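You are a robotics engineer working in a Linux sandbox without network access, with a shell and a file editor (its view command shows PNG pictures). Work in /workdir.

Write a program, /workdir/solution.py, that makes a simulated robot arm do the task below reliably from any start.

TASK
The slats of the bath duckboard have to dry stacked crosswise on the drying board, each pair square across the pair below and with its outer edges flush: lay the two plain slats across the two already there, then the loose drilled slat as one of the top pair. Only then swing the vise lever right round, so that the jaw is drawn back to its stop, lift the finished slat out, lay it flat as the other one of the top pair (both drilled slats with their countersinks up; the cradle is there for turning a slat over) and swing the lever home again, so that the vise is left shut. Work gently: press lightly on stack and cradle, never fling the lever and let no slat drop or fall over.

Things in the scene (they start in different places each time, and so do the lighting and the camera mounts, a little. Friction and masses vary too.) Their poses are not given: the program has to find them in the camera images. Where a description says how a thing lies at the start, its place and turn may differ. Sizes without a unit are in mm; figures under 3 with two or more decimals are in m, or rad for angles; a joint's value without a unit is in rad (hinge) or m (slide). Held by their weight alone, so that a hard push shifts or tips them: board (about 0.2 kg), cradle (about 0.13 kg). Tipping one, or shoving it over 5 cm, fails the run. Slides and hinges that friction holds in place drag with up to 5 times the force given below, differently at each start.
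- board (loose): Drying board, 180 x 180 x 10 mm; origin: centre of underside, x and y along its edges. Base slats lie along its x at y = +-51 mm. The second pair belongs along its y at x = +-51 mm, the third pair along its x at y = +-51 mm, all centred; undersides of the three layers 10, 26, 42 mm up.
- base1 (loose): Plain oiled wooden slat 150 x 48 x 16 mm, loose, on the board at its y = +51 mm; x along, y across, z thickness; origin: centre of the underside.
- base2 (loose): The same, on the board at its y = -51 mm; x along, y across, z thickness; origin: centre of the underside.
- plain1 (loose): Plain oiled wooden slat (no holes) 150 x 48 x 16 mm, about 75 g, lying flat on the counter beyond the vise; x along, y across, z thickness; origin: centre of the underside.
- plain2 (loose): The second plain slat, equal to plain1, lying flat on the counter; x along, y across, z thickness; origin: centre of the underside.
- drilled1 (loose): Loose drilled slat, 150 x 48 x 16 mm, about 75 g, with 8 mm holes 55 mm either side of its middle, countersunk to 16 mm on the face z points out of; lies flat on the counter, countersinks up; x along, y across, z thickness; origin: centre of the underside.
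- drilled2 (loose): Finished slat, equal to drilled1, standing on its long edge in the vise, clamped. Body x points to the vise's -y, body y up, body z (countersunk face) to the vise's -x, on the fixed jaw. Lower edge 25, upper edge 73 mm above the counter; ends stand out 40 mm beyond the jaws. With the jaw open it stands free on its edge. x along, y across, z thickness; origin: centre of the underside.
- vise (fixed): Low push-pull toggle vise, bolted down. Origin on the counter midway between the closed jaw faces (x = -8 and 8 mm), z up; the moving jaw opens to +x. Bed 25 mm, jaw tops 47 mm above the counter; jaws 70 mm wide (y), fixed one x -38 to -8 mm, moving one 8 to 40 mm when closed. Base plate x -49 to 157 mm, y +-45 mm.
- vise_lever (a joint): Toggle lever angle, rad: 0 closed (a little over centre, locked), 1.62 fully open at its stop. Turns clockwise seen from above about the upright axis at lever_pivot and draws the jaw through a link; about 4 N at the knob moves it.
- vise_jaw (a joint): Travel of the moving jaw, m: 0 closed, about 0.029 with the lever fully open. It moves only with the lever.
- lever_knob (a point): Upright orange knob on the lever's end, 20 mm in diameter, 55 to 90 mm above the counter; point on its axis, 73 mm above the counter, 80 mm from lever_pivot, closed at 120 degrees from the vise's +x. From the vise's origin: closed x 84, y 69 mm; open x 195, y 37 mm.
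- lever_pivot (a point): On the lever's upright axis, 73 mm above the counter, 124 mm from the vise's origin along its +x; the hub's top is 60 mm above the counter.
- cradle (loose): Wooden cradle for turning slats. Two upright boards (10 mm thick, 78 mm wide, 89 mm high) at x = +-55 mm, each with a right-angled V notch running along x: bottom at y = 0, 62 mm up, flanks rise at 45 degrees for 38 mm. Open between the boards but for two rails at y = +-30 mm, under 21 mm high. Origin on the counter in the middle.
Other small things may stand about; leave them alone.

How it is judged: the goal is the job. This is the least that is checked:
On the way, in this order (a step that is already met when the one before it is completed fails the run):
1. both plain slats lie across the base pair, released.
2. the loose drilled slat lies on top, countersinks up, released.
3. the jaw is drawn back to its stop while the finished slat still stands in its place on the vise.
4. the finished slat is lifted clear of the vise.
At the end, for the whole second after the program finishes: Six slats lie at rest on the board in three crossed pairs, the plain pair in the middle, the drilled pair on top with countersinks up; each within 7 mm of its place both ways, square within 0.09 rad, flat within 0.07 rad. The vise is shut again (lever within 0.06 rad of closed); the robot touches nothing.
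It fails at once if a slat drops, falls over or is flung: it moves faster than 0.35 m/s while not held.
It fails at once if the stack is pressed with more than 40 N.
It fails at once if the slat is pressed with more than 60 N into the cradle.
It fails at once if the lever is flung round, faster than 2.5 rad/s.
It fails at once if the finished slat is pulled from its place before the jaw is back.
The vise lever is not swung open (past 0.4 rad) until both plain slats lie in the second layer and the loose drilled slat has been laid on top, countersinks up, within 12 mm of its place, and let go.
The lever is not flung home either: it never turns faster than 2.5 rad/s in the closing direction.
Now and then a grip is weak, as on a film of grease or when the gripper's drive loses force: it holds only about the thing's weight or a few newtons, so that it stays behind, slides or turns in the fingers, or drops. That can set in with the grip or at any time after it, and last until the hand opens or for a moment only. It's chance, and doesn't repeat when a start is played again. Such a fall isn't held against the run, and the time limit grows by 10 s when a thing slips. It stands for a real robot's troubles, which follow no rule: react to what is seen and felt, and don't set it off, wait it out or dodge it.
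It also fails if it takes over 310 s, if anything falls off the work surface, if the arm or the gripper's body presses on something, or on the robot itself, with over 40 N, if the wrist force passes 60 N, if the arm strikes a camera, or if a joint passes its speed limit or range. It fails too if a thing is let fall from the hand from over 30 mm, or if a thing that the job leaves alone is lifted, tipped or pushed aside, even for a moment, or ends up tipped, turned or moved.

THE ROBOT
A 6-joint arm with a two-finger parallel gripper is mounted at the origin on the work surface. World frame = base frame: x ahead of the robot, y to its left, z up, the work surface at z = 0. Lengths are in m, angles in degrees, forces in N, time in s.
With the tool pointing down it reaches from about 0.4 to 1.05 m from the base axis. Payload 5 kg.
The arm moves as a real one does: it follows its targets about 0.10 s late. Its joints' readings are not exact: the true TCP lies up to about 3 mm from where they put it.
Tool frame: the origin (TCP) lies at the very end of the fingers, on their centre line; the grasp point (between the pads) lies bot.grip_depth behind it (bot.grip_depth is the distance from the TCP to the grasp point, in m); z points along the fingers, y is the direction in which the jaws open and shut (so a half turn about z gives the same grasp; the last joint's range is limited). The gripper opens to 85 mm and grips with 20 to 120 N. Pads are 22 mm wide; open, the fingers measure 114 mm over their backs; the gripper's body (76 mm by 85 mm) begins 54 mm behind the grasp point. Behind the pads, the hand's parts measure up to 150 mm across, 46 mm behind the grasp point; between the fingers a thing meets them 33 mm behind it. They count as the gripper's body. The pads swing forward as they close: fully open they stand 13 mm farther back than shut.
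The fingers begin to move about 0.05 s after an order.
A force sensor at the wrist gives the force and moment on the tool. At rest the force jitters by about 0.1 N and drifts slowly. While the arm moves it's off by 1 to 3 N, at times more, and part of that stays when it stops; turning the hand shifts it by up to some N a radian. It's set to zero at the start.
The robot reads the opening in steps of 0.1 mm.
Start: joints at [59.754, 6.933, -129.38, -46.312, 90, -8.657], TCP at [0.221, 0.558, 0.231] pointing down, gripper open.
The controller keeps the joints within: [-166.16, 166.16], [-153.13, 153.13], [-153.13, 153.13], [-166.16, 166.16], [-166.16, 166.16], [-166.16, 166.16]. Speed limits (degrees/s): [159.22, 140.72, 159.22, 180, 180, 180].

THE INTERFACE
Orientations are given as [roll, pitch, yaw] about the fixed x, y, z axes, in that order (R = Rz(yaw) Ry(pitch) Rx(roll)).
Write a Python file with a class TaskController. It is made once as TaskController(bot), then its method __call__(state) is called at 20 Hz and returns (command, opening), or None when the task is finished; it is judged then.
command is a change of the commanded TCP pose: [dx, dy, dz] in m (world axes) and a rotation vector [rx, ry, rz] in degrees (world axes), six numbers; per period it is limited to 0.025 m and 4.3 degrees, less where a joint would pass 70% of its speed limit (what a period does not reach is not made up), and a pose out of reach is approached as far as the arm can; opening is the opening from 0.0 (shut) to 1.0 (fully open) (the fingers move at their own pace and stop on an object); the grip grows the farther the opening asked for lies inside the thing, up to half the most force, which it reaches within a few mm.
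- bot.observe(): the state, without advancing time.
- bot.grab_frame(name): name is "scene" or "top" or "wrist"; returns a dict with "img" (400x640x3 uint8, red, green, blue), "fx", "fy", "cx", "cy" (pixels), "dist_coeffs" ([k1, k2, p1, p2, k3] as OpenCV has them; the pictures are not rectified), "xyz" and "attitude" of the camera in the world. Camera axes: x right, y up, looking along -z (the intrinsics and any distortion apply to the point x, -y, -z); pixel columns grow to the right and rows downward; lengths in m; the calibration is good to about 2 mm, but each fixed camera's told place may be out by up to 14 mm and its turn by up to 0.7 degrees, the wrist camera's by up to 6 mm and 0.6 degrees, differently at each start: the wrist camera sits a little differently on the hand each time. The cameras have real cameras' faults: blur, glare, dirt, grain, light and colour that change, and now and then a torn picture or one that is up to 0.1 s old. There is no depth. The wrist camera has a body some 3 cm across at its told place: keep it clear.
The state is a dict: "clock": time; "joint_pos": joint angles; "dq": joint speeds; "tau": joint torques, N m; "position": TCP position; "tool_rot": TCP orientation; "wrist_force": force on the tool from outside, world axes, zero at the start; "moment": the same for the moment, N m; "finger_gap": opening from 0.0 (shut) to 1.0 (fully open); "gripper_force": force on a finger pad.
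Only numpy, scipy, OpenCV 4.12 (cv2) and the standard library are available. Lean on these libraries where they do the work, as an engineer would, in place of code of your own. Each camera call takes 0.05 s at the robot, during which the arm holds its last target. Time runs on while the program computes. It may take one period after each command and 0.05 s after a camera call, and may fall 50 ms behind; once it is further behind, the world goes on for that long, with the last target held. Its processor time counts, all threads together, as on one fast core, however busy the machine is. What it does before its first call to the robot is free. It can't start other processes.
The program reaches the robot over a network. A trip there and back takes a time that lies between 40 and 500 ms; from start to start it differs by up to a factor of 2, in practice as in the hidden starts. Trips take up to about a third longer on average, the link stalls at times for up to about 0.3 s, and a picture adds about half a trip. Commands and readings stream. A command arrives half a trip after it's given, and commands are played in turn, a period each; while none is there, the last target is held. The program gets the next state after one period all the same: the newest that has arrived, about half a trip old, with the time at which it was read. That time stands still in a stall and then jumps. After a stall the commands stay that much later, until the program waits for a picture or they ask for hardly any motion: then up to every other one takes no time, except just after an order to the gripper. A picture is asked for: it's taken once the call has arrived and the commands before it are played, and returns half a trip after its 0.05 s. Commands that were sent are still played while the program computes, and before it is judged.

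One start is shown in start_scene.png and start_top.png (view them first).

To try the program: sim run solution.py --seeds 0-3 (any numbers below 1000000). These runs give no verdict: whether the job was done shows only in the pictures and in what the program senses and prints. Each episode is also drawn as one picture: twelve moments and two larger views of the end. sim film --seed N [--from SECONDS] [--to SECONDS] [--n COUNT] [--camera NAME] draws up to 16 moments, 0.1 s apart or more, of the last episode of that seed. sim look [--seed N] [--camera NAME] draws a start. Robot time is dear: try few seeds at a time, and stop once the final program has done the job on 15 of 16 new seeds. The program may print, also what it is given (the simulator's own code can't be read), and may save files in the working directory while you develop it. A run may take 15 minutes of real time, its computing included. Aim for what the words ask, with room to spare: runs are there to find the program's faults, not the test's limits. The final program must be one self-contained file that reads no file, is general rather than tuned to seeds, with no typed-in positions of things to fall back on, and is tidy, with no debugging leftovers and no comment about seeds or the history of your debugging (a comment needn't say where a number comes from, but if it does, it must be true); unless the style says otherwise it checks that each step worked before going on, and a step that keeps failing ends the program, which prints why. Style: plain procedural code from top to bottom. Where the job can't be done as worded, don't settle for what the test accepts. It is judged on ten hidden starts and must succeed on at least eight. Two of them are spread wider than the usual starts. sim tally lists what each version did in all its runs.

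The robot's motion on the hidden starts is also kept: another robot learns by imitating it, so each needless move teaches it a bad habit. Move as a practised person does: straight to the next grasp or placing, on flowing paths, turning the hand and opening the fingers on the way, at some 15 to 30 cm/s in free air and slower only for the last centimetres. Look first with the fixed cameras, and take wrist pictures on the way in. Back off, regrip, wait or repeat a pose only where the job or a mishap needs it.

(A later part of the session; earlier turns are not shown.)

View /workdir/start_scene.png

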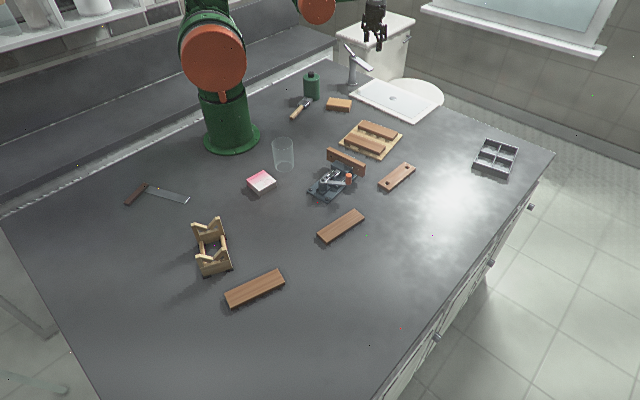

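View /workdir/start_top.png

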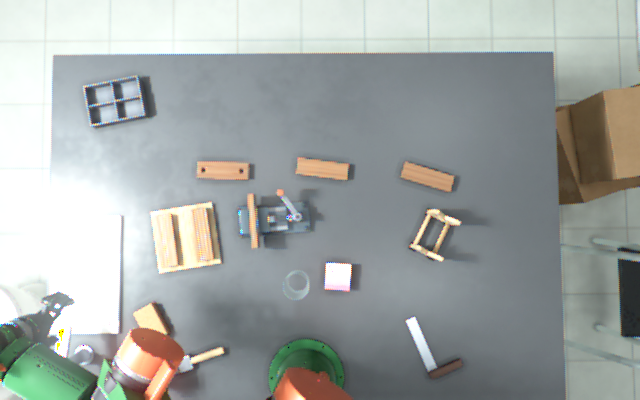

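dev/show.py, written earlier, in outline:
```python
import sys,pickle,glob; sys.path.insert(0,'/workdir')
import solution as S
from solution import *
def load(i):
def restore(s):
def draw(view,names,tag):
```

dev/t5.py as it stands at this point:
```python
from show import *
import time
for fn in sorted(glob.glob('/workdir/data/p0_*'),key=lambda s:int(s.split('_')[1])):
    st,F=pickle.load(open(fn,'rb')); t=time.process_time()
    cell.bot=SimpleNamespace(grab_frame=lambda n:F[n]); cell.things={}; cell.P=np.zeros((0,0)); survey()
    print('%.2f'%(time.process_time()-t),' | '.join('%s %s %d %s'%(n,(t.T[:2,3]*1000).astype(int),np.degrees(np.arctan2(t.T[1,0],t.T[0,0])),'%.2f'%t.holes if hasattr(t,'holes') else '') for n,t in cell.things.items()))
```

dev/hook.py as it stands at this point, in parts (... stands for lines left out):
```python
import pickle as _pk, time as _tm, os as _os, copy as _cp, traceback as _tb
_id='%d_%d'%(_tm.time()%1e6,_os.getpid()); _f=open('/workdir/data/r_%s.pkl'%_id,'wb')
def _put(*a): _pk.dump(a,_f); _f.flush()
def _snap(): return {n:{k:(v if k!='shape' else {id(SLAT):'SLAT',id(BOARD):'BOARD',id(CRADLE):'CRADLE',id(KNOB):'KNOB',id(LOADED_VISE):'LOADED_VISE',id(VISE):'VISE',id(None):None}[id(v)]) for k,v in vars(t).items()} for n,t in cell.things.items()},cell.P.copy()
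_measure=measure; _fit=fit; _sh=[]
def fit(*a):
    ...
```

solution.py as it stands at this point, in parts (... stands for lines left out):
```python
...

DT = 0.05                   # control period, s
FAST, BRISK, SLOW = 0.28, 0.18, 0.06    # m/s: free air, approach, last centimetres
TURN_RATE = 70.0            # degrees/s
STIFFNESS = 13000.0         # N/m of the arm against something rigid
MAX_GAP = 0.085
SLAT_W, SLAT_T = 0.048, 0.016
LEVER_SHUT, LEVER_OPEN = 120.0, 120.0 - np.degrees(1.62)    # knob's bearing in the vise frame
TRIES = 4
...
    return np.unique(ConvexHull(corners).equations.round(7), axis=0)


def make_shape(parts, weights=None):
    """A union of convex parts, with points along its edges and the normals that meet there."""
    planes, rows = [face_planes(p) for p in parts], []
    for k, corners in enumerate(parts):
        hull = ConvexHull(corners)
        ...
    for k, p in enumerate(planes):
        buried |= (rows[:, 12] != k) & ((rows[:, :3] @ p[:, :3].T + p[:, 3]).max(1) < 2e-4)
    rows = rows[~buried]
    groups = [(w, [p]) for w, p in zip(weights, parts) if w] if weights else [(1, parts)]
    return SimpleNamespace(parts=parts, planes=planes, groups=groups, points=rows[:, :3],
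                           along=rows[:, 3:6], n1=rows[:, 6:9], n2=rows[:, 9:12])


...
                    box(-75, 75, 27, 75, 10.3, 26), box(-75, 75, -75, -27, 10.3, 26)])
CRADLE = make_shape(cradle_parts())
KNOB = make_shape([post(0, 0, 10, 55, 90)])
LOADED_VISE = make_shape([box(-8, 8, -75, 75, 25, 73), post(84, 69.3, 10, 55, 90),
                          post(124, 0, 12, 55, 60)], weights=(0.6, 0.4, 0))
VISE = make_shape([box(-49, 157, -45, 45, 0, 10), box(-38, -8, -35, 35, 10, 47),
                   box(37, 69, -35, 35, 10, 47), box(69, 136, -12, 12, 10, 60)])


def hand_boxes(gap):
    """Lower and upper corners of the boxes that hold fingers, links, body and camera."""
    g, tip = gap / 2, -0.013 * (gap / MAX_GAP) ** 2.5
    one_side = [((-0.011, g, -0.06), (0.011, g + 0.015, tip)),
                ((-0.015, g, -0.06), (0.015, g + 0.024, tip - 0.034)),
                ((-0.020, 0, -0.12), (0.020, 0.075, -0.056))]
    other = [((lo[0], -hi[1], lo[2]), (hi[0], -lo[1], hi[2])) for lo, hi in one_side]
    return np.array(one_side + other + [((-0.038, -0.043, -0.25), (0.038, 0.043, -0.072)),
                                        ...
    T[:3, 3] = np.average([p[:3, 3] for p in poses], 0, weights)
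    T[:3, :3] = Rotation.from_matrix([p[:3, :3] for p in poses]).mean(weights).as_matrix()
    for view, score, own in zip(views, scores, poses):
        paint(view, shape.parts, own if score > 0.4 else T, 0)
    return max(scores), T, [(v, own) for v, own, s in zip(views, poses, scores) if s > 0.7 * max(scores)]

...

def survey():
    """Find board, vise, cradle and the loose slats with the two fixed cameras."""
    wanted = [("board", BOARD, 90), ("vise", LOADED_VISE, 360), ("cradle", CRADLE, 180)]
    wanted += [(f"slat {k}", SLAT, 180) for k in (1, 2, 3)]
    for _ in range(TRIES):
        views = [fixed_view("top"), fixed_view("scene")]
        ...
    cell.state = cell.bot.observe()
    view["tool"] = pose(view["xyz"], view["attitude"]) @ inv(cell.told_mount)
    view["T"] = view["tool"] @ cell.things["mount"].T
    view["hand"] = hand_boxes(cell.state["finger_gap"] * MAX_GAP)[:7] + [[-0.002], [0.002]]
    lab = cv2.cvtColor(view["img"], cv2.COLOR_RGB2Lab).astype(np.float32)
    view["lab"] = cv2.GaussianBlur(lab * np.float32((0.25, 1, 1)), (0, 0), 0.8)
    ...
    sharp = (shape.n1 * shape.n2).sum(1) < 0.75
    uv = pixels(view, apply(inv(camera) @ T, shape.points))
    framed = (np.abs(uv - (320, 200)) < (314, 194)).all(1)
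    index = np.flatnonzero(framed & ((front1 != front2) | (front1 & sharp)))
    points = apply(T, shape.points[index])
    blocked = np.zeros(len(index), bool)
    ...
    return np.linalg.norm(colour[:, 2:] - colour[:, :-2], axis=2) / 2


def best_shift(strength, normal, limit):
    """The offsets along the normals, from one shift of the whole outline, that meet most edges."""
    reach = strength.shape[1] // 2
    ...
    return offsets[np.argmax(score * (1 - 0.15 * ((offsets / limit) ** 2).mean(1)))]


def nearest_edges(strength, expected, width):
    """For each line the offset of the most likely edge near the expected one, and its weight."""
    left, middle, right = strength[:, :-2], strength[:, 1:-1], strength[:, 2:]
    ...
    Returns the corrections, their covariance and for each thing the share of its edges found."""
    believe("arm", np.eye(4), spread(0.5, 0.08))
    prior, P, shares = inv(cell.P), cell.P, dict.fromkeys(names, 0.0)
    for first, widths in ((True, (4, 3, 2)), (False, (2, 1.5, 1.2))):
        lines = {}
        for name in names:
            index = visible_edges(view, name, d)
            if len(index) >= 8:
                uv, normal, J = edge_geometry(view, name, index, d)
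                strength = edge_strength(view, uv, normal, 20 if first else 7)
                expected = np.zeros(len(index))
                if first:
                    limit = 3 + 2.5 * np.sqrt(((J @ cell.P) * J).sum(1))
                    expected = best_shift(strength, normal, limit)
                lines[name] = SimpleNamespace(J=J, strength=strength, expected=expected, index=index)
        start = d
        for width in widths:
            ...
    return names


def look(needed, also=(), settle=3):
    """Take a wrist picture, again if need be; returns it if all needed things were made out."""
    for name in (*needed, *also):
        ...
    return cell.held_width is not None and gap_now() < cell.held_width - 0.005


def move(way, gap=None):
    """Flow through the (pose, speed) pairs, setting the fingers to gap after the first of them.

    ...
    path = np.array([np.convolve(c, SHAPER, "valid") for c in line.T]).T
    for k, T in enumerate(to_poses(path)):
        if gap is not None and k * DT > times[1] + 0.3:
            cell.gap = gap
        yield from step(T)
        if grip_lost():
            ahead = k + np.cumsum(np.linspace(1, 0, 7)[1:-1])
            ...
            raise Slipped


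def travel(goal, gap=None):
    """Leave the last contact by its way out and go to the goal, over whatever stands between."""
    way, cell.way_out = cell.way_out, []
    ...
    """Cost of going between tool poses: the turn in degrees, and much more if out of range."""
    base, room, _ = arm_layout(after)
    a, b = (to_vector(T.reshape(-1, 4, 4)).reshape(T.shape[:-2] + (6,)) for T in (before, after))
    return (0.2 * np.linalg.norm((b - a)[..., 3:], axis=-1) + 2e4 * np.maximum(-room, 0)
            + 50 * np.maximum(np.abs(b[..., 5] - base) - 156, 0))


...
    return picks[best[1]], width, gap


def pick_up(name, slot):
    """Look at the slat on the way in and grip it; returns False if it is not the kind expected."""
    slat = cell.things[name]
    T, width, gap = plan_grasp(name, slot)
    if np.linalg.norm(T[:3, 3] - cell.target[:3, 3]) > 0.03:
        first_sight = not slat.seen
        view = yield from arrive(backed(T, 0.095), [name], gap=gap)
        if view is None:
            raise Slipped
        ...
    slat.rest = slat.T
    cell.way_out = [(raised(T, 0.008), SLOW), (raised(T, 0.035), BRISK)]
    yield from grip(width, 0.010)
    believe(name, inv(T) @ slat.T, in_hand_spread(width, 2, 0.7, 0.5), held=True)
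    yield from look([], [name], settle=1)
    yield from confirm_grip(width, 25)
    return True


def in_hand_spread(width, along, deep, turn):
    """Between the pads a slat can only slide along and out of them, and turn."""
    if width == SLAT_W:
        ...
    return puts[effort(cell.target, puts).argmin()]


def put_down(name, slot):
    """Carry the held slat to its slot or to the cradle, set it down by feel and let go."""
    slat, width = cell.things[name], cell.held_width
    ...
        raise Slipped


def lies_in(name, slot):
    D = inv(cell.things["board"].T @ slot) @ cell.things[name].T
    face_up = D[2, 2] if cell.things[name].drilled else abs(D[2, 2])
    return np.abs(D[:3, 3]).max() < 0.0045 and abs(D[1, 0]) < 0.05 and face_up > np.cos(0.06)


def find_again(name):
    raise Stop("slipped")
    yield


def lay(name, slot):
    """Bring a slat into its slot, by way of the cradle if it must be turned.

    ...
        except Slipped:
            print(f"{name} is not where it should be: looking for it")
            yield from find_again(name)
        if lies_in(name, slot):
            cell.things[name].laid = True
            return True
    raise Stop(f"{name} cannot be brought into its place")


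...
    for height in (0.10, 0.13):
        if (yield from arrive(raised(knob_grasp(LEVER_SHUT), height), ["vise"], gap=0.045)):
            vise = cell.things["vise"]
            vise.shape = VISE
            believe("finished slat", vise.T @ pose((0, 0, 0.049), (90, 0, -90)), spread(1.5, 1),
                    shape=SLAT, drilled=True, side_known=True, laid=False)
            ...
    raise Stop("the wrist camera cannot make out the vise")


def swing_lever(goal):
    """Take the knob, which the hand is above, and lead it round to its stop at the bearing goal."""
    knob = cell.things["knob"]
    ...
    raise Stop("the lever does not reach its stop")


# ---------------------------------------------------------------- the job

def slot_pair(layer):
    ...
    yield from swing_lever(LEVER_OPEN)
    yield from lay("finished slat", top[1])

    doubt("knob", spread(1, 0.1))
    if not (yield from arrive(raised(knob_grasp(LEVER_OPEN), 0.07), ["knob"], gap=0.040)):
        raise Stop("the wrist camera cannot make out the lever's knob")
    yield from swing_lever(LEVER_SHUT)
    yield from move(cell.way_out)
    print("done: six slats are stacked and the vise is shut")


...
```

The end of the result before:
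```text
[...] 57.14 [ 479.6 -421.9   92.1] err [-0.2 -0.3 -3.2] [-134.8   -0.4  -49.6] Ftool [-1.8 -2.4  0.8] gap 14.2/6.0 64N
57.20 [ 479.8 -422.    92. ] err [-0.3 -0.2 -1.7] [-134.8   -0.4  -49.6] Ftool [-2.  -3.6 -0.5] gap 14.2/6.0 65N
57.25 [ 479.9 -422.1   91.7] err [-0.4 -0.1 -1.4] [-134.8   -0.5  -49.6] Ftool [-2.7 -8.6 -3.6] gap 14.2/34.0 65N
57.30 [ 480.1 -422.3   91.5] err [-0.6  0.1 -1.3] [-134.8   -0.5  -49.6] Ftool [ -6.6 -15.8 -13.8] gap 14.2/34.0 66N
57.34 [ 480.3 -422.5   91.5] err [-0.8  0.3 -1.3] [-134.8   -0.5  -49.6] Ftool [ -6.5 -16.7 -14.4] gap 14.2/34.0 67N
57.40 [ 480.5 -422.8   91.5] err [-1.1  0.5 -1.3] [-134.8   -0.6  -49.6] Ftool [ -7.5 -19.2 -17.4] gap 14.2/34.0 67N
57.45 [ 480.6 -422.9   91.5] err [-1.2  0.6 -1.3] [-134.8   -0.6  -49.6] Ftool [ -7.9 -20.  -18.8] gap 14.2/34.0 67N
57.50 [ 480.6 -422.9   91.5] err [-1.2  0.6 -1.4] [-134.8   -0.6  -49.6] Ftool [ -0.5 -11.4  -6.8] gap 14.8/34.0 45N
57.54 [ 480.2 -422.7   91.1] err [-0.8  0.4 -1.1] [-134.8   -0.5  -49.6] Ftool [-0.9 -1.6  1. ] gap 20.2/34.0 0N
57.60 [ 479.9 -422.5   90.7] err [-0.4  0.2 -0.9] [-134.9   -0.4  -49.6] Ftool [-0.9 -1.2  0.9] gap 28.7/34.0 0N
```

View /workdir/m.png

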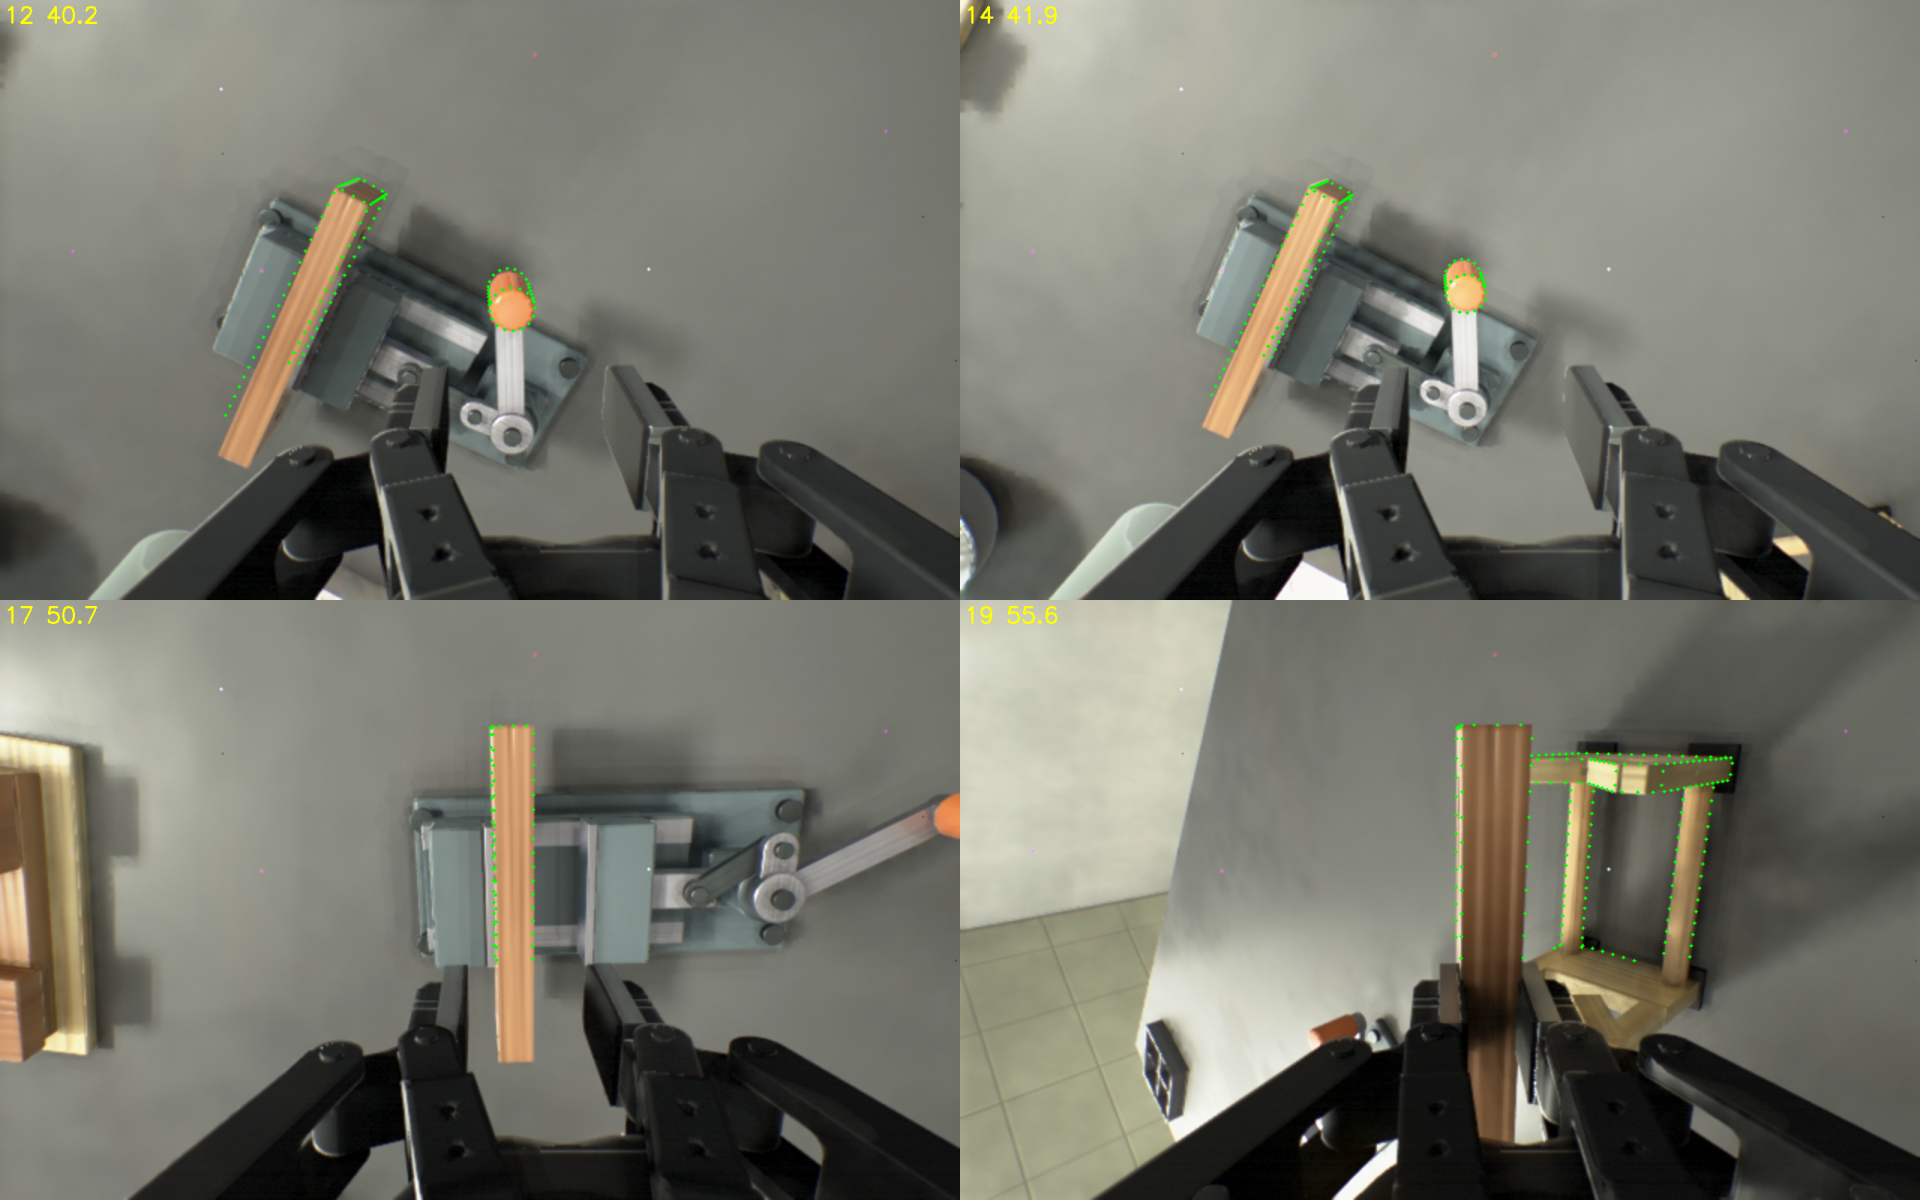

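```bash
cd /workdir; python3 - <<'E'
s=open('solution.py').read()
def rep(a,b,n=1):
    global s
    assert s.count(a)>=1,a
    s=s.replace(a,b)
def between(a,b,new):
    global s
    i=s.index(a); j=s.index(b,i); s=s[:i]+new+s[j:]
rep('''def make_shape(parts, weights=None):
    """A union of convex parts, with points along its edges and the normals that meet there."""
''','''def make_shape(parts, weights=None, rough=0):
    """A union of convex parts, with points along its edges and the normals that meet there.

    The last `rough` parts only stand in the way and hide things: their edges are not fitted.
    The weights say how much the leading parts count in the shape's outline."""
''')
rep("[(w, [p]) for w, p in zip(weights, parts) if w]","[(w, [p]) for w, p in zip(weights, parts)]")
rep("n2=rows[:, 9:12])","n2=rows[:, 9:12],\n                           exact=rows[:, 12] < len(parts) - rough)")
between("LOADED_VISE = ","def hand_boxes",'''VISE_BODY = [box(-49, 157, -45, 45, 0, 10), box(-38, -8.5, -35, 35, 10, 47), box(40, 136, -30, 30, 10, 45)]
LOADED_VISE = make_shape([box(-8, 8, -75, 75, 25, 73), post(84, 69.3, 10, 55, 90), post(124, 0, 11, 57, 60),
                          box(8.5, 40, -35, 35, 10, 47), *VISE_BODY], weights=(0.6, 0.4), rough=4)
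OPEN_VISE = make_shape([box(37, 69, -35, 35, 10, 47), box(-8, 37, -35, 35, 10, 24), *VISE_BODY], rough=5)


''')
rep("vise.shape = VISE","vise.shape = OPEN_VISE")
rep("((-0.020, 0, -0.12), (0.020, 0.075, -0.056))]","((-0.020, g, -0.12), (0.020, 0.075, -0.056))]")
rep('''hand_boxes(cell.state["finger_gap"] * MAX_GAP)[:7] + [[-0.002], [0.002]]''','''np.r_[hand_boxes(gap_now())[:6], [PALM]] + [[-0.001], [0.001]]''')
rep('''def hand_boxes''','''PALM = ((-0.020, -0.043, -0.12), (0.020, 0.043, -0.075))      # what the wrist camera sees of the body


def hand_boxes''')
rep("\n\n\nPALM","\nPALM")
rep("np.flatnonzero(framed & ((","np.flatnonzero(framed & shape.exact & ((")
rep('''("board", BOARD, 90), ("vise", LOADED_VISE, 360), ("cradle", CRADLE, 180)]
    wanted += [(f"slat {k}", SLAT, 180) for k in (1, 2, 3)]''','''("board", BOARD, 90), ("cradle", CRADLE, 180), ("slat 1", SLAT, 180),
              ("slat 2", SLAT, 180), ("slat 3", SLAT, 180), ("vise", LOADED_VISE, 360)]''')
rep("paint(view, shape.parts, own if score > 0.4 else T, 0)","paint(view, shape.parts, own if score > 0.4 else T, 0.2)")
between("def best_shift","def nearest_edges",'''def best_offsets(strength, J):
    """Offsets along the normals that meet most edges, tried over the outline's least known motions."""
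    reach = strength.shape[1] // 2
    modes, sizes, _ = np.linalg.svd(J @ np.linalg.cholesky(cell.P), full_matrices=False)
    modes = modes[:, :3] * sizes[:3]                    # pixels per standard deviation
    spans = np.abs(modes).max(0)
    axes = [np.arange(-n, n + 1) * 1.5 / span
            for span, n in zip(spans, np.minimum(3 * spans, (18, 18, 9)) // 1.5)]
    trials = np.stack(np.meshgrid(*axes), -1).reshape(-1, 3).astype(np.float32)
    some = np.arange(0, len(J), 1 + len(J) // 100)
    columns = (trials @ modes[some].T.astype(np.float32) + (reach + 0.5)).astype(int).clip(0, 2 * reach)
    score = cv2.GaussianBlur(np.tanh(strength / 5), (5, 1), 1.0)[some, columns].mean(1)
    return modes @ trials[np.argmax(score * (1 - 0.01 * (trials ** 2).sum(1)))]


''')
rep('''                expected = np.zeros(len(index))
                if first:
                    limit = 3 + 2.5 * np.sqrt(((J @ cell.P) * J).sum(1))
                    expected = best_shift(strength, normal, limit)
''','''                expected = best_offsets(strength, J) if first else np.zeros(len(index))
''')
rep("edge_strength(view, uv, normal, 20 if first else 7)","edge_strength(view, uv, normal, 24 if first else 7)")
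rep("(True, (4, 3, 2))","(True, (3, 2.5, 2))")
rep('''def look(needed''','''def hunt(view, name, guesses, covariance):
    """Fit a lost thing from each guess and believe the pose that explains most; returns if one did."""
    thing, zero = cell.things[name], np.zeros(len(cell.P))
    before, best = thing.T, (25, None)
    for guess in guesses:
        believe(name, guess, covariance, seen=True)
        d, _, shares = fit(view, [name], zero)
        if shares[name] > 0.6:
            uv, normal, _ = edge_geometry(view, name, visible_edges(view, name, d), d)
            support = (np.tanh(edge_strength(view, uv, normal, 1).max(1) / 4) - 0.45).sum() / 0.55
            T = nudged(thing.T, d[thing.rows])
            if support > best[0] * (0.4 if thing.shape is KNOB else 1) and plausible(view, name, T):
                best = (support, T)
    believe(name, before if best[1] is None else best[1], covariance / 4)
    return best[1] is not None and bool(measure(view, [name]))


def plausible(view, name, T):
    """A loose slat lies above the counter, looks like wood and is not one of the other slats."""
    if cell.things[name].held or cell.things[name].shape is not SLAT:
        return True
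    others = [s.T[:3, 3] for other, s in slats().items() if other != name]
    others += list(apply(cell.things["board"].T, np.array([(0, y, 0.018) for y in (-0.051, 0.051)])))
    wood = plan_view(view, view["wood"], T, np.linspace(-0.07, 0.07, 15), np.linspace(-0.006, 0.006, 3))
    return (apply(T, SLAT.parts[0])[:, 2].min() > -0.008 and wood.mean() > 0.4
            and np.linalg.norm(others - T[:3, 3], axis=1).min() > 0.012)


def countersunk(view, T):
    """Does the +z face of a drilled slat at T show countersinks, rather than the bare holes?"""
    red = view["img"][..., 0].astype(np.float32)
    grid = np.arange(-0.008, 0.0081, 0.0005)
    ring = np.abs(np.hypot(grid[:, None], grid) - 0.0065) < 0.001
    x = max((-0.055, 0.055), key=lambda x: apply(inv(view["tool"]) @ T, np.array([x, 0, 0]))[0])
    hole, bare = (plan_view(view, red, T @ pose((at, 0, SLAT_T / 2)), grid, grid)[ring] for at in (x, 0.68 * x))
    return np.abs(hole / bare - np.median(hole / bare).clip(0.96, 1.04)).mean() > 0.07


def look(needed''')
between("def move(way","def travel",'''def shaped(line):
    """The rows of line, one per period, smoothed into a path that starts and ends at rest."""
    line = np.pad(line, ((len(SHAPER) - 1,) * 2, (0, 0)), "edge")
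    return np.array([np.convolve(c, SHAPER, "valid") for c in line.T]).T[1:]


def move(way, gap=None):
    """Flow through the (pose, speed) pairs, setting the fingers to gap after the first of them.

    Brakes and raises Slipped if the fingers lose what they hold."""
    corners = to_vector(np.array([cell.target] + [T for T, _ in way]))
    legs = np.diff(corners, axis=0)
    times = np.r_[0, np.cumsum(np.maximum(np.linalg.norm(legs[:, :3], axis=1) / [v for _, v in way],
                                          np.linalg.norm(legs[:, 3:], axis=1) / TURN_RATE) + 1e-4)]
    ticks = np.arange(DT, times[-1] + DT, DT)
    line = np.array([np.interp(ticks, times, c) for c in corners.T]).T
    path = shaped(np.r_[corners[:1], to_vector(within_reach(to_poses(line)))])
    for k, T in enumerate(to_poses(path)):
        if gap is not None and k * DT > times[1] + 0.3:
            cell.gap = gap
        yield from step(T)
        if grip_lost():
            cell.lost_at = cell.state["position"]
            ahead = k + np.cumsum(np.linspace(1, 0, 9)[1:-1])
            for T in to_poses(np.array([np.interp(ahead, np.arange(len(path)), c) for c in path.T]).T):
                yield from step(T)
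            raise Slipped


''')
rep("0.2 * np.linalg.norm((b - a)[..., 3:], axis=-1) + 2e4 * np.maximum(-room, 0)\n            + 50 * np.maximum(np.abs(b[..., 5] - base) - 156, 0))",
    "0.2 * np.linalg.norm((b - a)[..., 3:], axis=-1) + 0.1 * twist\n            + 50 * np.maximum(twist - 156, 0) + 2e4 * np.maximum(-room, 0))")
rep("    return (0.2 * np.linalg","    twist = np.abs(b[..., 5] - base)\n    return (0.2 * np.linalg")
between("def pick_up","def in_hand_spread",'''def is_near(A, B, distance):
    return np.linalg.norm(A[:3, 3] - B[:3, 3]) < distance and np.trace(A[:3, :3].T @ B[:3, :3]) > 2.7


def pick_up(name, slot):
    """Look at the slat on the way in and grip it; returns False if it is not the kind expected."""
    slat = cell.things[name]
    T, width, gap = plan_grasp(name, slot)
    way = []
    while not way and not is_near(T, cell.target, 0.02):
        first_sight = not slat.seen
        view = yield from arrive(backed(T, 0.095), [name], neighbours(name), gap)
        if view is None:
            cell.lost_at = slat.T[:3, 3]
            raise Slipped
        if first_sight and (hole_contrast(view, slat.T) > 0.3) != slat.drilled:
            return False
        if not slat.side_known and width == SLAT_W:
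            if slat.T[:3, 2] @ T[:3, 2] > 0:
                believe(name, slat.T @ UPSIDE_DOWN, spread(1, 1))
            if not countersunk(view, slat.T):
                believe(name, slat.T @ UPSIDE_DOWN, spread(1, 1))
            slat.side_known = True
        seen_from = T
        T, width, gap = plan_grasp(name, slot)
        if T[:3, 2] @ seen_from[:3, 2] > 0.85:
            way = [(backed(T, 0.045), BRISK), (backed(T, 0.02), BRISK)]
    cell.gap = gap
    yield from move(way + [(T, SLOW)])
    slat.rest, cell.lost_at = slat.T, T[:3, 3]
    cell.way_out = [(raised(T, 0.008), SLOW), (raised(T, 0.035), BRISK)]
    yield from grip(width, 0.010)
    believe(name, centred(inv(T) @ slat.T, width), in_hand_spread(width, 2, 0.7, 0.5), held=True)
    yield from look([], [name], settle=1)
    yield from confirm_grip(width, 25)
    return True


def neighbours(name):
    """Things not yet seen from close by that the hand must keep clear of at this slat."""
    return []


def centred(in_hand, width):
    return in_hand


''')
rep("[name], neighbours(name), gap)","[name], gap=gap)")
between("def neighbours","def in_hand_spread","")
rep("centred(inv(T) @ slat.T, width)","inv(T) @ slat.T")
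between("def put_down","def lies_in",'''def look_at_held(name, support, also):
    """After a look that failed: a weak grip may have let the slat slide or turn between the pads."""
    slat, width = cell.things[name], cell.held_width
    guesses = [pose((x, 0, -0.008), (0, turn, 0)) @ pose((0, 0, 0.008)) @ slat.T
               for x in np.arange(-0.04, 0.041, 0.016) for turn in range(-40, 41, 10)]
    view = wrist_view()
    if name not in measure(view, [name]):
        print(f"{name} has moved in the fingers")
        if not hunt(view, name, guesses, in_hand_spread(width, 8, 4, 5)):
            return False
    cell.things[support].seen = False
    doubt(support, spread((5, 5, 0), (0, 0, 3)))
    return (yield from look([support], also)) is not None


def put_down(name, slot):
    """Carry the held slat to its slot or to the cradle, set it down by feel and let go."""
    slat, width = cell.things[name], cell.held_width
    on_stack = fit_for_stack(slat, *side_of(slat.T))
    support = "board" if on_stack else "cradle"
    laid = [n for n, s in slats().items() if s.laid and on_stack]
    doubt(name, in_hand_spread(width, 2, 0.5, 1))
    for height in (0.06, 0.09, 0.12):
        goal = backed(raised(put_pose(name, slot), height), 0 if on_stack else 0.02)
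        if (yield from arrive(goal, [support, name], laid)) or (yield from look_at_held(name, support, laid)):
            break
    else:
        raise Stop(f"the wrist camera cannot make out the {support} and the held slat")
    T, spare = put_pose(name, slot), 0.002 if on_stack else 0.004
    yield from move([(raised(T, 0.04), BRISK), (raised(T, 0.018), BRISK), (raised(T, spare), SLOW)])
    cell.lost_at = T[:3, 3]
    yield from feel(np.array([0, 0, -1.0]), spare + 0.005, 2.5)
    yield from let_go(width + 0.018)
    believe(name, put_pose(name, slot) @ slat.T, spread(1.5, 1), held=False)
    slat.rest = slat.T
    cell.way_out = [(backed(cell.target, 0.015), 2 * SLOW), (backed(cell.target, 0.045), BRISK)]
    if on_stack and (yield from look([name, support], laid)) is None:
        raise Slipped


''')
between("def find_again","def lay(name",'''def resting_guesses(view, spot):
    """Poses in which a fallen slat may lie, from the slat-coloured patches that nothing known explains."""
    rgb = cv2.GaussianBlur(view["img"], (0, 0), 1.0).astype(np.float32)
    red = (rgb[..., 0] - rgb[..., 1]) / (rgb[..., 0] + rgb[..., 1] + 20)
    own = dict(view, wood=view["wood"] * np.clip((red - np.percentile(red[:280:4, ::4], 20) - 0.05) / 0.04, 0.3, 1))
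    wipe_known(own, 0.3)
    guesses = []
    for roll, z in ((0, 0.008), (0, 0.035), (0, 0.06), (90, 0.024), (90, 0.05)):
        score, T = match(SLAT, own, pose((*spot[:2], z), (roll, 0, 0)), 0.2, np.arange(0, 180, 7.5), 0.005)
        if score > 0.15:
            guesses += [T @ pose(rpy=(0, b, 0) if roll == 0 else (0, 0, b)) @ pose(rpy=(a, 0, 0))
                        for a in (0, -25, 25) for b in (0, -15, 15, -30, 30)]
    return guesses


def wipe_known(view, value):
    for thing in cell.things.values():
        if thing.shape and thing.shape is not OPEN_VISE and not thing.held:
            parts = [p for _, group in thing.shape.groups for p in group]
            paint(view, parts[1:] if thing.shape is BOARD and "hand" in view else parts, thing.T, value)


def find_again(name):
    """Open the hand and find a slat that stayed behind, fell or lies otherwise than believed."""
    slat, spot = cell.things[name], cell.lost_at
    yield from let_go(max(cell.gap, (cell.held_width or 0) + 0.018))
    rest = slat.rest if slat.held else slat.T
    believe(name, rest, spread(3, 3), held=False)
    slat.laid = False
    if np.linalg.norm(rest[:2, 3] - spot[:2]) < 0.03:
        cell.way_out = [(backed(cell.target, 0.03), BRISK)] if cell.target[2, 3] < rest[2, 3] + 0.04 else []
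        if (yield from arrive(pose((0, 0, max(0, rest[2, 3] + 0.09 - cell.target[2, 3]))) @ cell.target, [name])):
            return
    cell.way_out = []
    slat.side_known = not slat.drilled
    for attempt in range(TRIES):
        slat.T = pose((0, 0, -1))       # out of every picture and path until it is found
        heading = np.degrees(np.arctan2(spot[1], spot[0])) + (60 if attempt % 2 else 0)
        yield from travel(pose((*spot[:2], 0.2), (180, 0, heading)), MAX_GAP)
        yield from hold(3)
        view = wrist_view()
        map_wrist_wood(view)
        if hunt(view, name, resting_guesses(view, spot), spread(6, 7)):
            return
        if attempt % 2:
            views = [fixed_view("top"), fixed_view("scene")]
            for fixed in views:
                wipe_known(fixed, 0.2)
            spot = find(SLAT, views, pose((0, 0, SLAT_T / 2)), 180)[1][:3, 3]
    raise Stop(f"{name} fell and cannot be found")


''')
rep('''        if lies_in(name, slot):
            cell.things[name].laid = True
            return True
''','''        if lies_in(name, slot) and cell.things[name].side_known:
            cell.things[name].laid = True
            return True
''')
between("def swing_lever","# ---------------------------------------------------------------- the job",'''def lead_knob(start, end):
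    """Carry the gripped knob along its arc, giving way to any force across it."""
    give = np.zeros(3)
    for bearing, in shaped(np.linspace([start], [end], round(abs(end - start) / (LEVER_RATE * DT)) + 2)):
        T = knob_grasp(bearing)
        push = cell.state["wrist_force"] @ T[:3, :3]
        give += (push - push.clip(-3, 3)) * (1, 0, 1) * 0.1 / STIFFNESS
        yield from step(T @ pose(give))
        if grip_lost():
            raise Slipped


def find_knob(bearing):
    """Look for the knob from above the given bearing, and failing that all along its arc."""
    doubt("knob", spread(1, 0.1))
    if (yield from arrive(raised(knob_grasp(bearing), 0.07), ["knob"], gap=0.040)):
        return
    yield from travel(raised(knob_grasp((LEVER_SHUT + LEVER_OPEN) / 2), 0.09))
    yield from hold(3)
    guesses = [knob_pose(b) for b in np.linspace(LEVER_OPEN, LEVER_SHUT, 16)]
    if not hunt(wrist_view(), "knob", guesses, spread((1.5, 4, 0.5), 0.2)):
        raise Stop("the wrist camera cannot make out the lever's knob")


def swing_lever(goal):
    """Take the knob, which the hand is above, and lead it round to its stop at the bearing goal."""
    knob, sense = cell.things["knob"], 1 if goal == LEVER_SHUT else -1
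    for _ in range(TRIES):
        bearing = knob_bearing(knob.T[:3, 3])
        T = knob_grasp(bearing)
        way = [] if is_near(T, cell.target, 0.02) else [(raised(T, 0.045), BRISK), (raised(T, 0.025), BRISK)]
        yield from move(way + [(T, SLOW)])
        try:
            yield from grip(KNOB_WIDTH, 0.001)
            yield from confirm_grip(KNOB_WIDTH, 5)
            yield from lead_knob(bearing, goal - sense)
            yield from feel(sense * knob_pose(goal)[:3, 1], 0.005, 4)
        except Slipped:
            print("the fingers do not hold the knob: taking it again")
        yield from let_go(0.040)
        bearing = knob_bearing(cell.target[:3, 3])
        believe("knob", knob_pose(bearing), spread((1, 2, 0.5), 0.2))
        cell.way_out = [(raised(cell.target, 0.015), 2 * SLOW), (raised(cell.target, 0.05), BRISK)]
        if not (yield from look(["knob"])):
            yield from find_knob(bearing)
        if sense * (goal - knob_bearing(knob.T[:3, 3])) < 2:
            return
    raise Stop("the lever does not reach its stop")


''')
rep('''    doubt("knob", spread(1, 0.1))
    if not (yield from arrive(raised(knob_grasp(LEVER_OPEN), 0.07), ["knob"], gap=0.040)):
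        raise Stop("the wrist camera cannot make out the lever's knob")
''','''    yield from find_knob(LEVER_OPEN)
''')
rep("    yield from move(cell.way_out)\n","    yield from move(cell.way_out or [(cell.target, SLOW)])\n")
rep("SLAT_W, SLAT_T = 0.048, 0.016","SLAT_W, SLAT_T, KNOB_WIDTH = 0.048, 0.016, 0.020")
rep("TURN_RATE = 70.0            # degrees/s","TURN_RATE, LEVER_RATE = 70.0, 50.0      # degrees/s")
rep("    cell.gap = gap\n    yield from move(way + [(T, SLOW)])","    cell.gap = gap\n    yield from move(way + [(T, SLOW)])")
open('solution.py','w').write(s)
E
sed -i "s/id(VISE):'VISE'/id(OPEN_VISE):'OPEN_VISE'/" dev/hook.py
cat > dev/replay.py <<'E'
from show import *
import time
S.VISE=S.OPEN_VISE
def prep(e):
    restore(e[4]); v=dict(e[2])
    st=[x for x in L[:L.index(e)] if x[0]=='st'] if 0 else None
    gap=2*(v['hand'][0,0,1]+PAD)
    v['hand']=np.r_[hand_boxes(gap)[:6],[PALM]]+[[-.001],[.001]]
    v['T']=v['tool']@cell.things['mount'].T
    lab=cv2.cvtColor(v["img"], cv2.COLOR_RGB2Lab).astype(np.float32); v['lab']=cv2.GaussianBlur(lab*np.float32((.25,1,1)),(0,0),.8)
    return v
PAD=.001
if __name__=='__main__':
    if sys.argv[1]=='219865': PAD=.002
    L=load(sys.argv[1]); K=[e for e in L if e[0]=='look']; I=[]; _fit=S.fit
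    def fit(*a):
        r=_fit(*a); print({k:round(float(v),2) for k,v in r[2].items()},end=' '); return r
    S.fit=fit
    for k in map(int,sys.argv[2:]):
        v=prep(K[k]); t=time.time(); r=S.measure(v,K[k][3]); print(k,r,'%dms'%((time.time()-t)*1000),[(cell.things[n].T[:3,3]*1000,np.degrees(np.arctan2(*cell.things[n].T[1::-1,0])).round(1)) for n in r]); I.append(draw(v,K[k][3],str(k)))
    sheet(I,cols=2,w=960)
E
cd dev; python3 t5.py | cut -c1-220; python3 replay.py 219865 12 14 15 19 10 6
```

View /workdir/m.png

```text
1.30 board [457 369] 11  | cradle [ 425 -375] 131  | slat 1 [592  59] 115 0.45 | slat 2 [ 579 -242] 89 0.00 | slat 3 [637 292] 83 0.01 | vise [476  28] -94 
1.29 board [431 305] 171  | cradle [ 375 -308] 137  | slat 1 [611 245] 97 -0.00 | slat 2 [648  17] 89 0.49 | slat 3 [ 616 -163] 92 -0.01 | vise [462  92] -97 
1.34 board [382 385] 0  | cradle [ 454 -311] 137  | slat 1 [ 620 -277] 100 -0.00 | slat 2 [662 215] 84 0.45 | slat 3 [669 -71] 91 -0.04 | vise [551 -11] -90 
1.33 board [477 350] 171  | cradle [ 477 -407] 131  | slat 1 [ 592 -332] 92 -0.00 | slat 2 [ 692 -117] 89 0.51 | slat 3 [648 282] 88 -0.00 | vise [490  24] -90 
1.35 board [469 272] -4  | cradle [ 400 -260] 135  | slat 1 [565 -52] 86 0.49 | slat 2 [632 232] 75 0.01 | slat 3 [ 539 -242] 104 -0.00 | vise [442  94] -98 
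1.28 board [420 217] 1  | cradle [ 452 -359] 139  | slat 1 [715 -72] 97 0.51 | slat 2 [ 590 -172] 96 -0.01 | slat 3 [667 197] 80 0.01 | vise [459  -2] -94 
1.35 board [439 282] 3  | cradle [ 485 -325] 146  | slat 1 [ 627 -190] 105 0.01 | slat 2 [720 -97] 79 0.53 | slat 3 [679 207] 69 0.01 | vise [496  70] -88 
1.36 board [397 405] -8  | cradle [ 502 -419] 158  | slat 1 [ 550 -234] 66 0.48 | slat 2 [689  97] 72 -0.00 | slat 3 [637 222] 75 0.02 | vise [497 151] -82 
1.31 board [446 237] 6  | cradle [ 482 -270] 160  | slat 1 [ 628 -327] 82 0.02 | slat 2 [710 -62] 105 -0.00 | slat 3 [626 247] 68 0.50 | vise [556  42] -86 
1.33 board [462 352] -6  | cradle [ 366 -406] 139  | slat 1 [ 608 -265] 88 -0.00 | slat 2 [715 -25] 92 0.49 | slat 3 [639 305] 109 -0.01 | vise [537  18] -83 
1.29 board [536 403] -4  | cradle [ 362 -225] 131  | slat 1 [ 679 -135] 79 -0.00 | slat 2 [657 262] 59 0.47 | slat 3 [ 613 -327] 86 -0.00 | vise [514 -10] -90 
1.23 board [404 354] 168  | cradle [ 439 -429] 120  | slat 1 [ 565 -305] 59 0.37 | slat 2 [563  53] 109 -0.00 | slat 3 [569 324] 89 0.01 | vise [434 130] -90 
1.27 board [467 394] 173  | cradle [ 480 -348] 133  | slat 1 [ 580 -187] 114 0.01 | slat 2 [624 295] 107 0.02 | slat 3 [689  87] 97 0.43 | vise [454 171] -97 
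1.27 board [503 381] 8  | cradle [ 434 -427] 139  | slat 1 [665 154] 59 0.50 | slat 2 [ 582 -355] 100 -0.03 | slat 3 [704 -95] 75 0.00 | vise [525  37] -94 
1.30 board [444 289] -8  | cradle [ 460 -310] 146  | slat 1 [669 207] 84 0.03 | slat 2 [647 -70] 55 0.49 | slat 3 [ 634 -262] 105 0.00 | vise [465  99] -83 
1.19 board [426 218] -4  | cradle [ 432 -429] 140  | slat 1 [677 175] 109 0.44 | slat 2 [ 610 -364] 66 0.02 | slat 3 [698 -79] 91 0.02 | vise [582 -34] -94 
{'vise': 0.15} 12 [] 32ms []
{'vise': 0.15} 14 [] 27ms []
{'knob': 0.74} 15 ['knob'] 6ms [(array([ 541.7, -174.2,   -0.5]), np.float64(-61.6))]
{'cradle': 0.92, 'finished slat': 1.0} 19 ['cradle', 'finished slat'] 34ms [(array([ 491.1, -412.7,    0.3]), np.float64(130.9)), (array([ 0.3, -0. ,  5.2]), np.float64(179.9))]
{'board': 1.0, 'slat 2': 0.78} 10 ['board', 'slat 2'] 10ms [(array([489.9, 344. ,   0.6]), np.float64(171.7)), (array([-0.1, -0.1, -6.8]), np.float64(-0.1))]
{'board': 0.94, 'slat 1': 1.0} 6 ['board', 'slat 1'] 9ms [(array([490.1, 345.5,   0.8]), np.float64(171.6)), (array([-0.4, -0. , -6. ]), np.float64(-0.0))]
```

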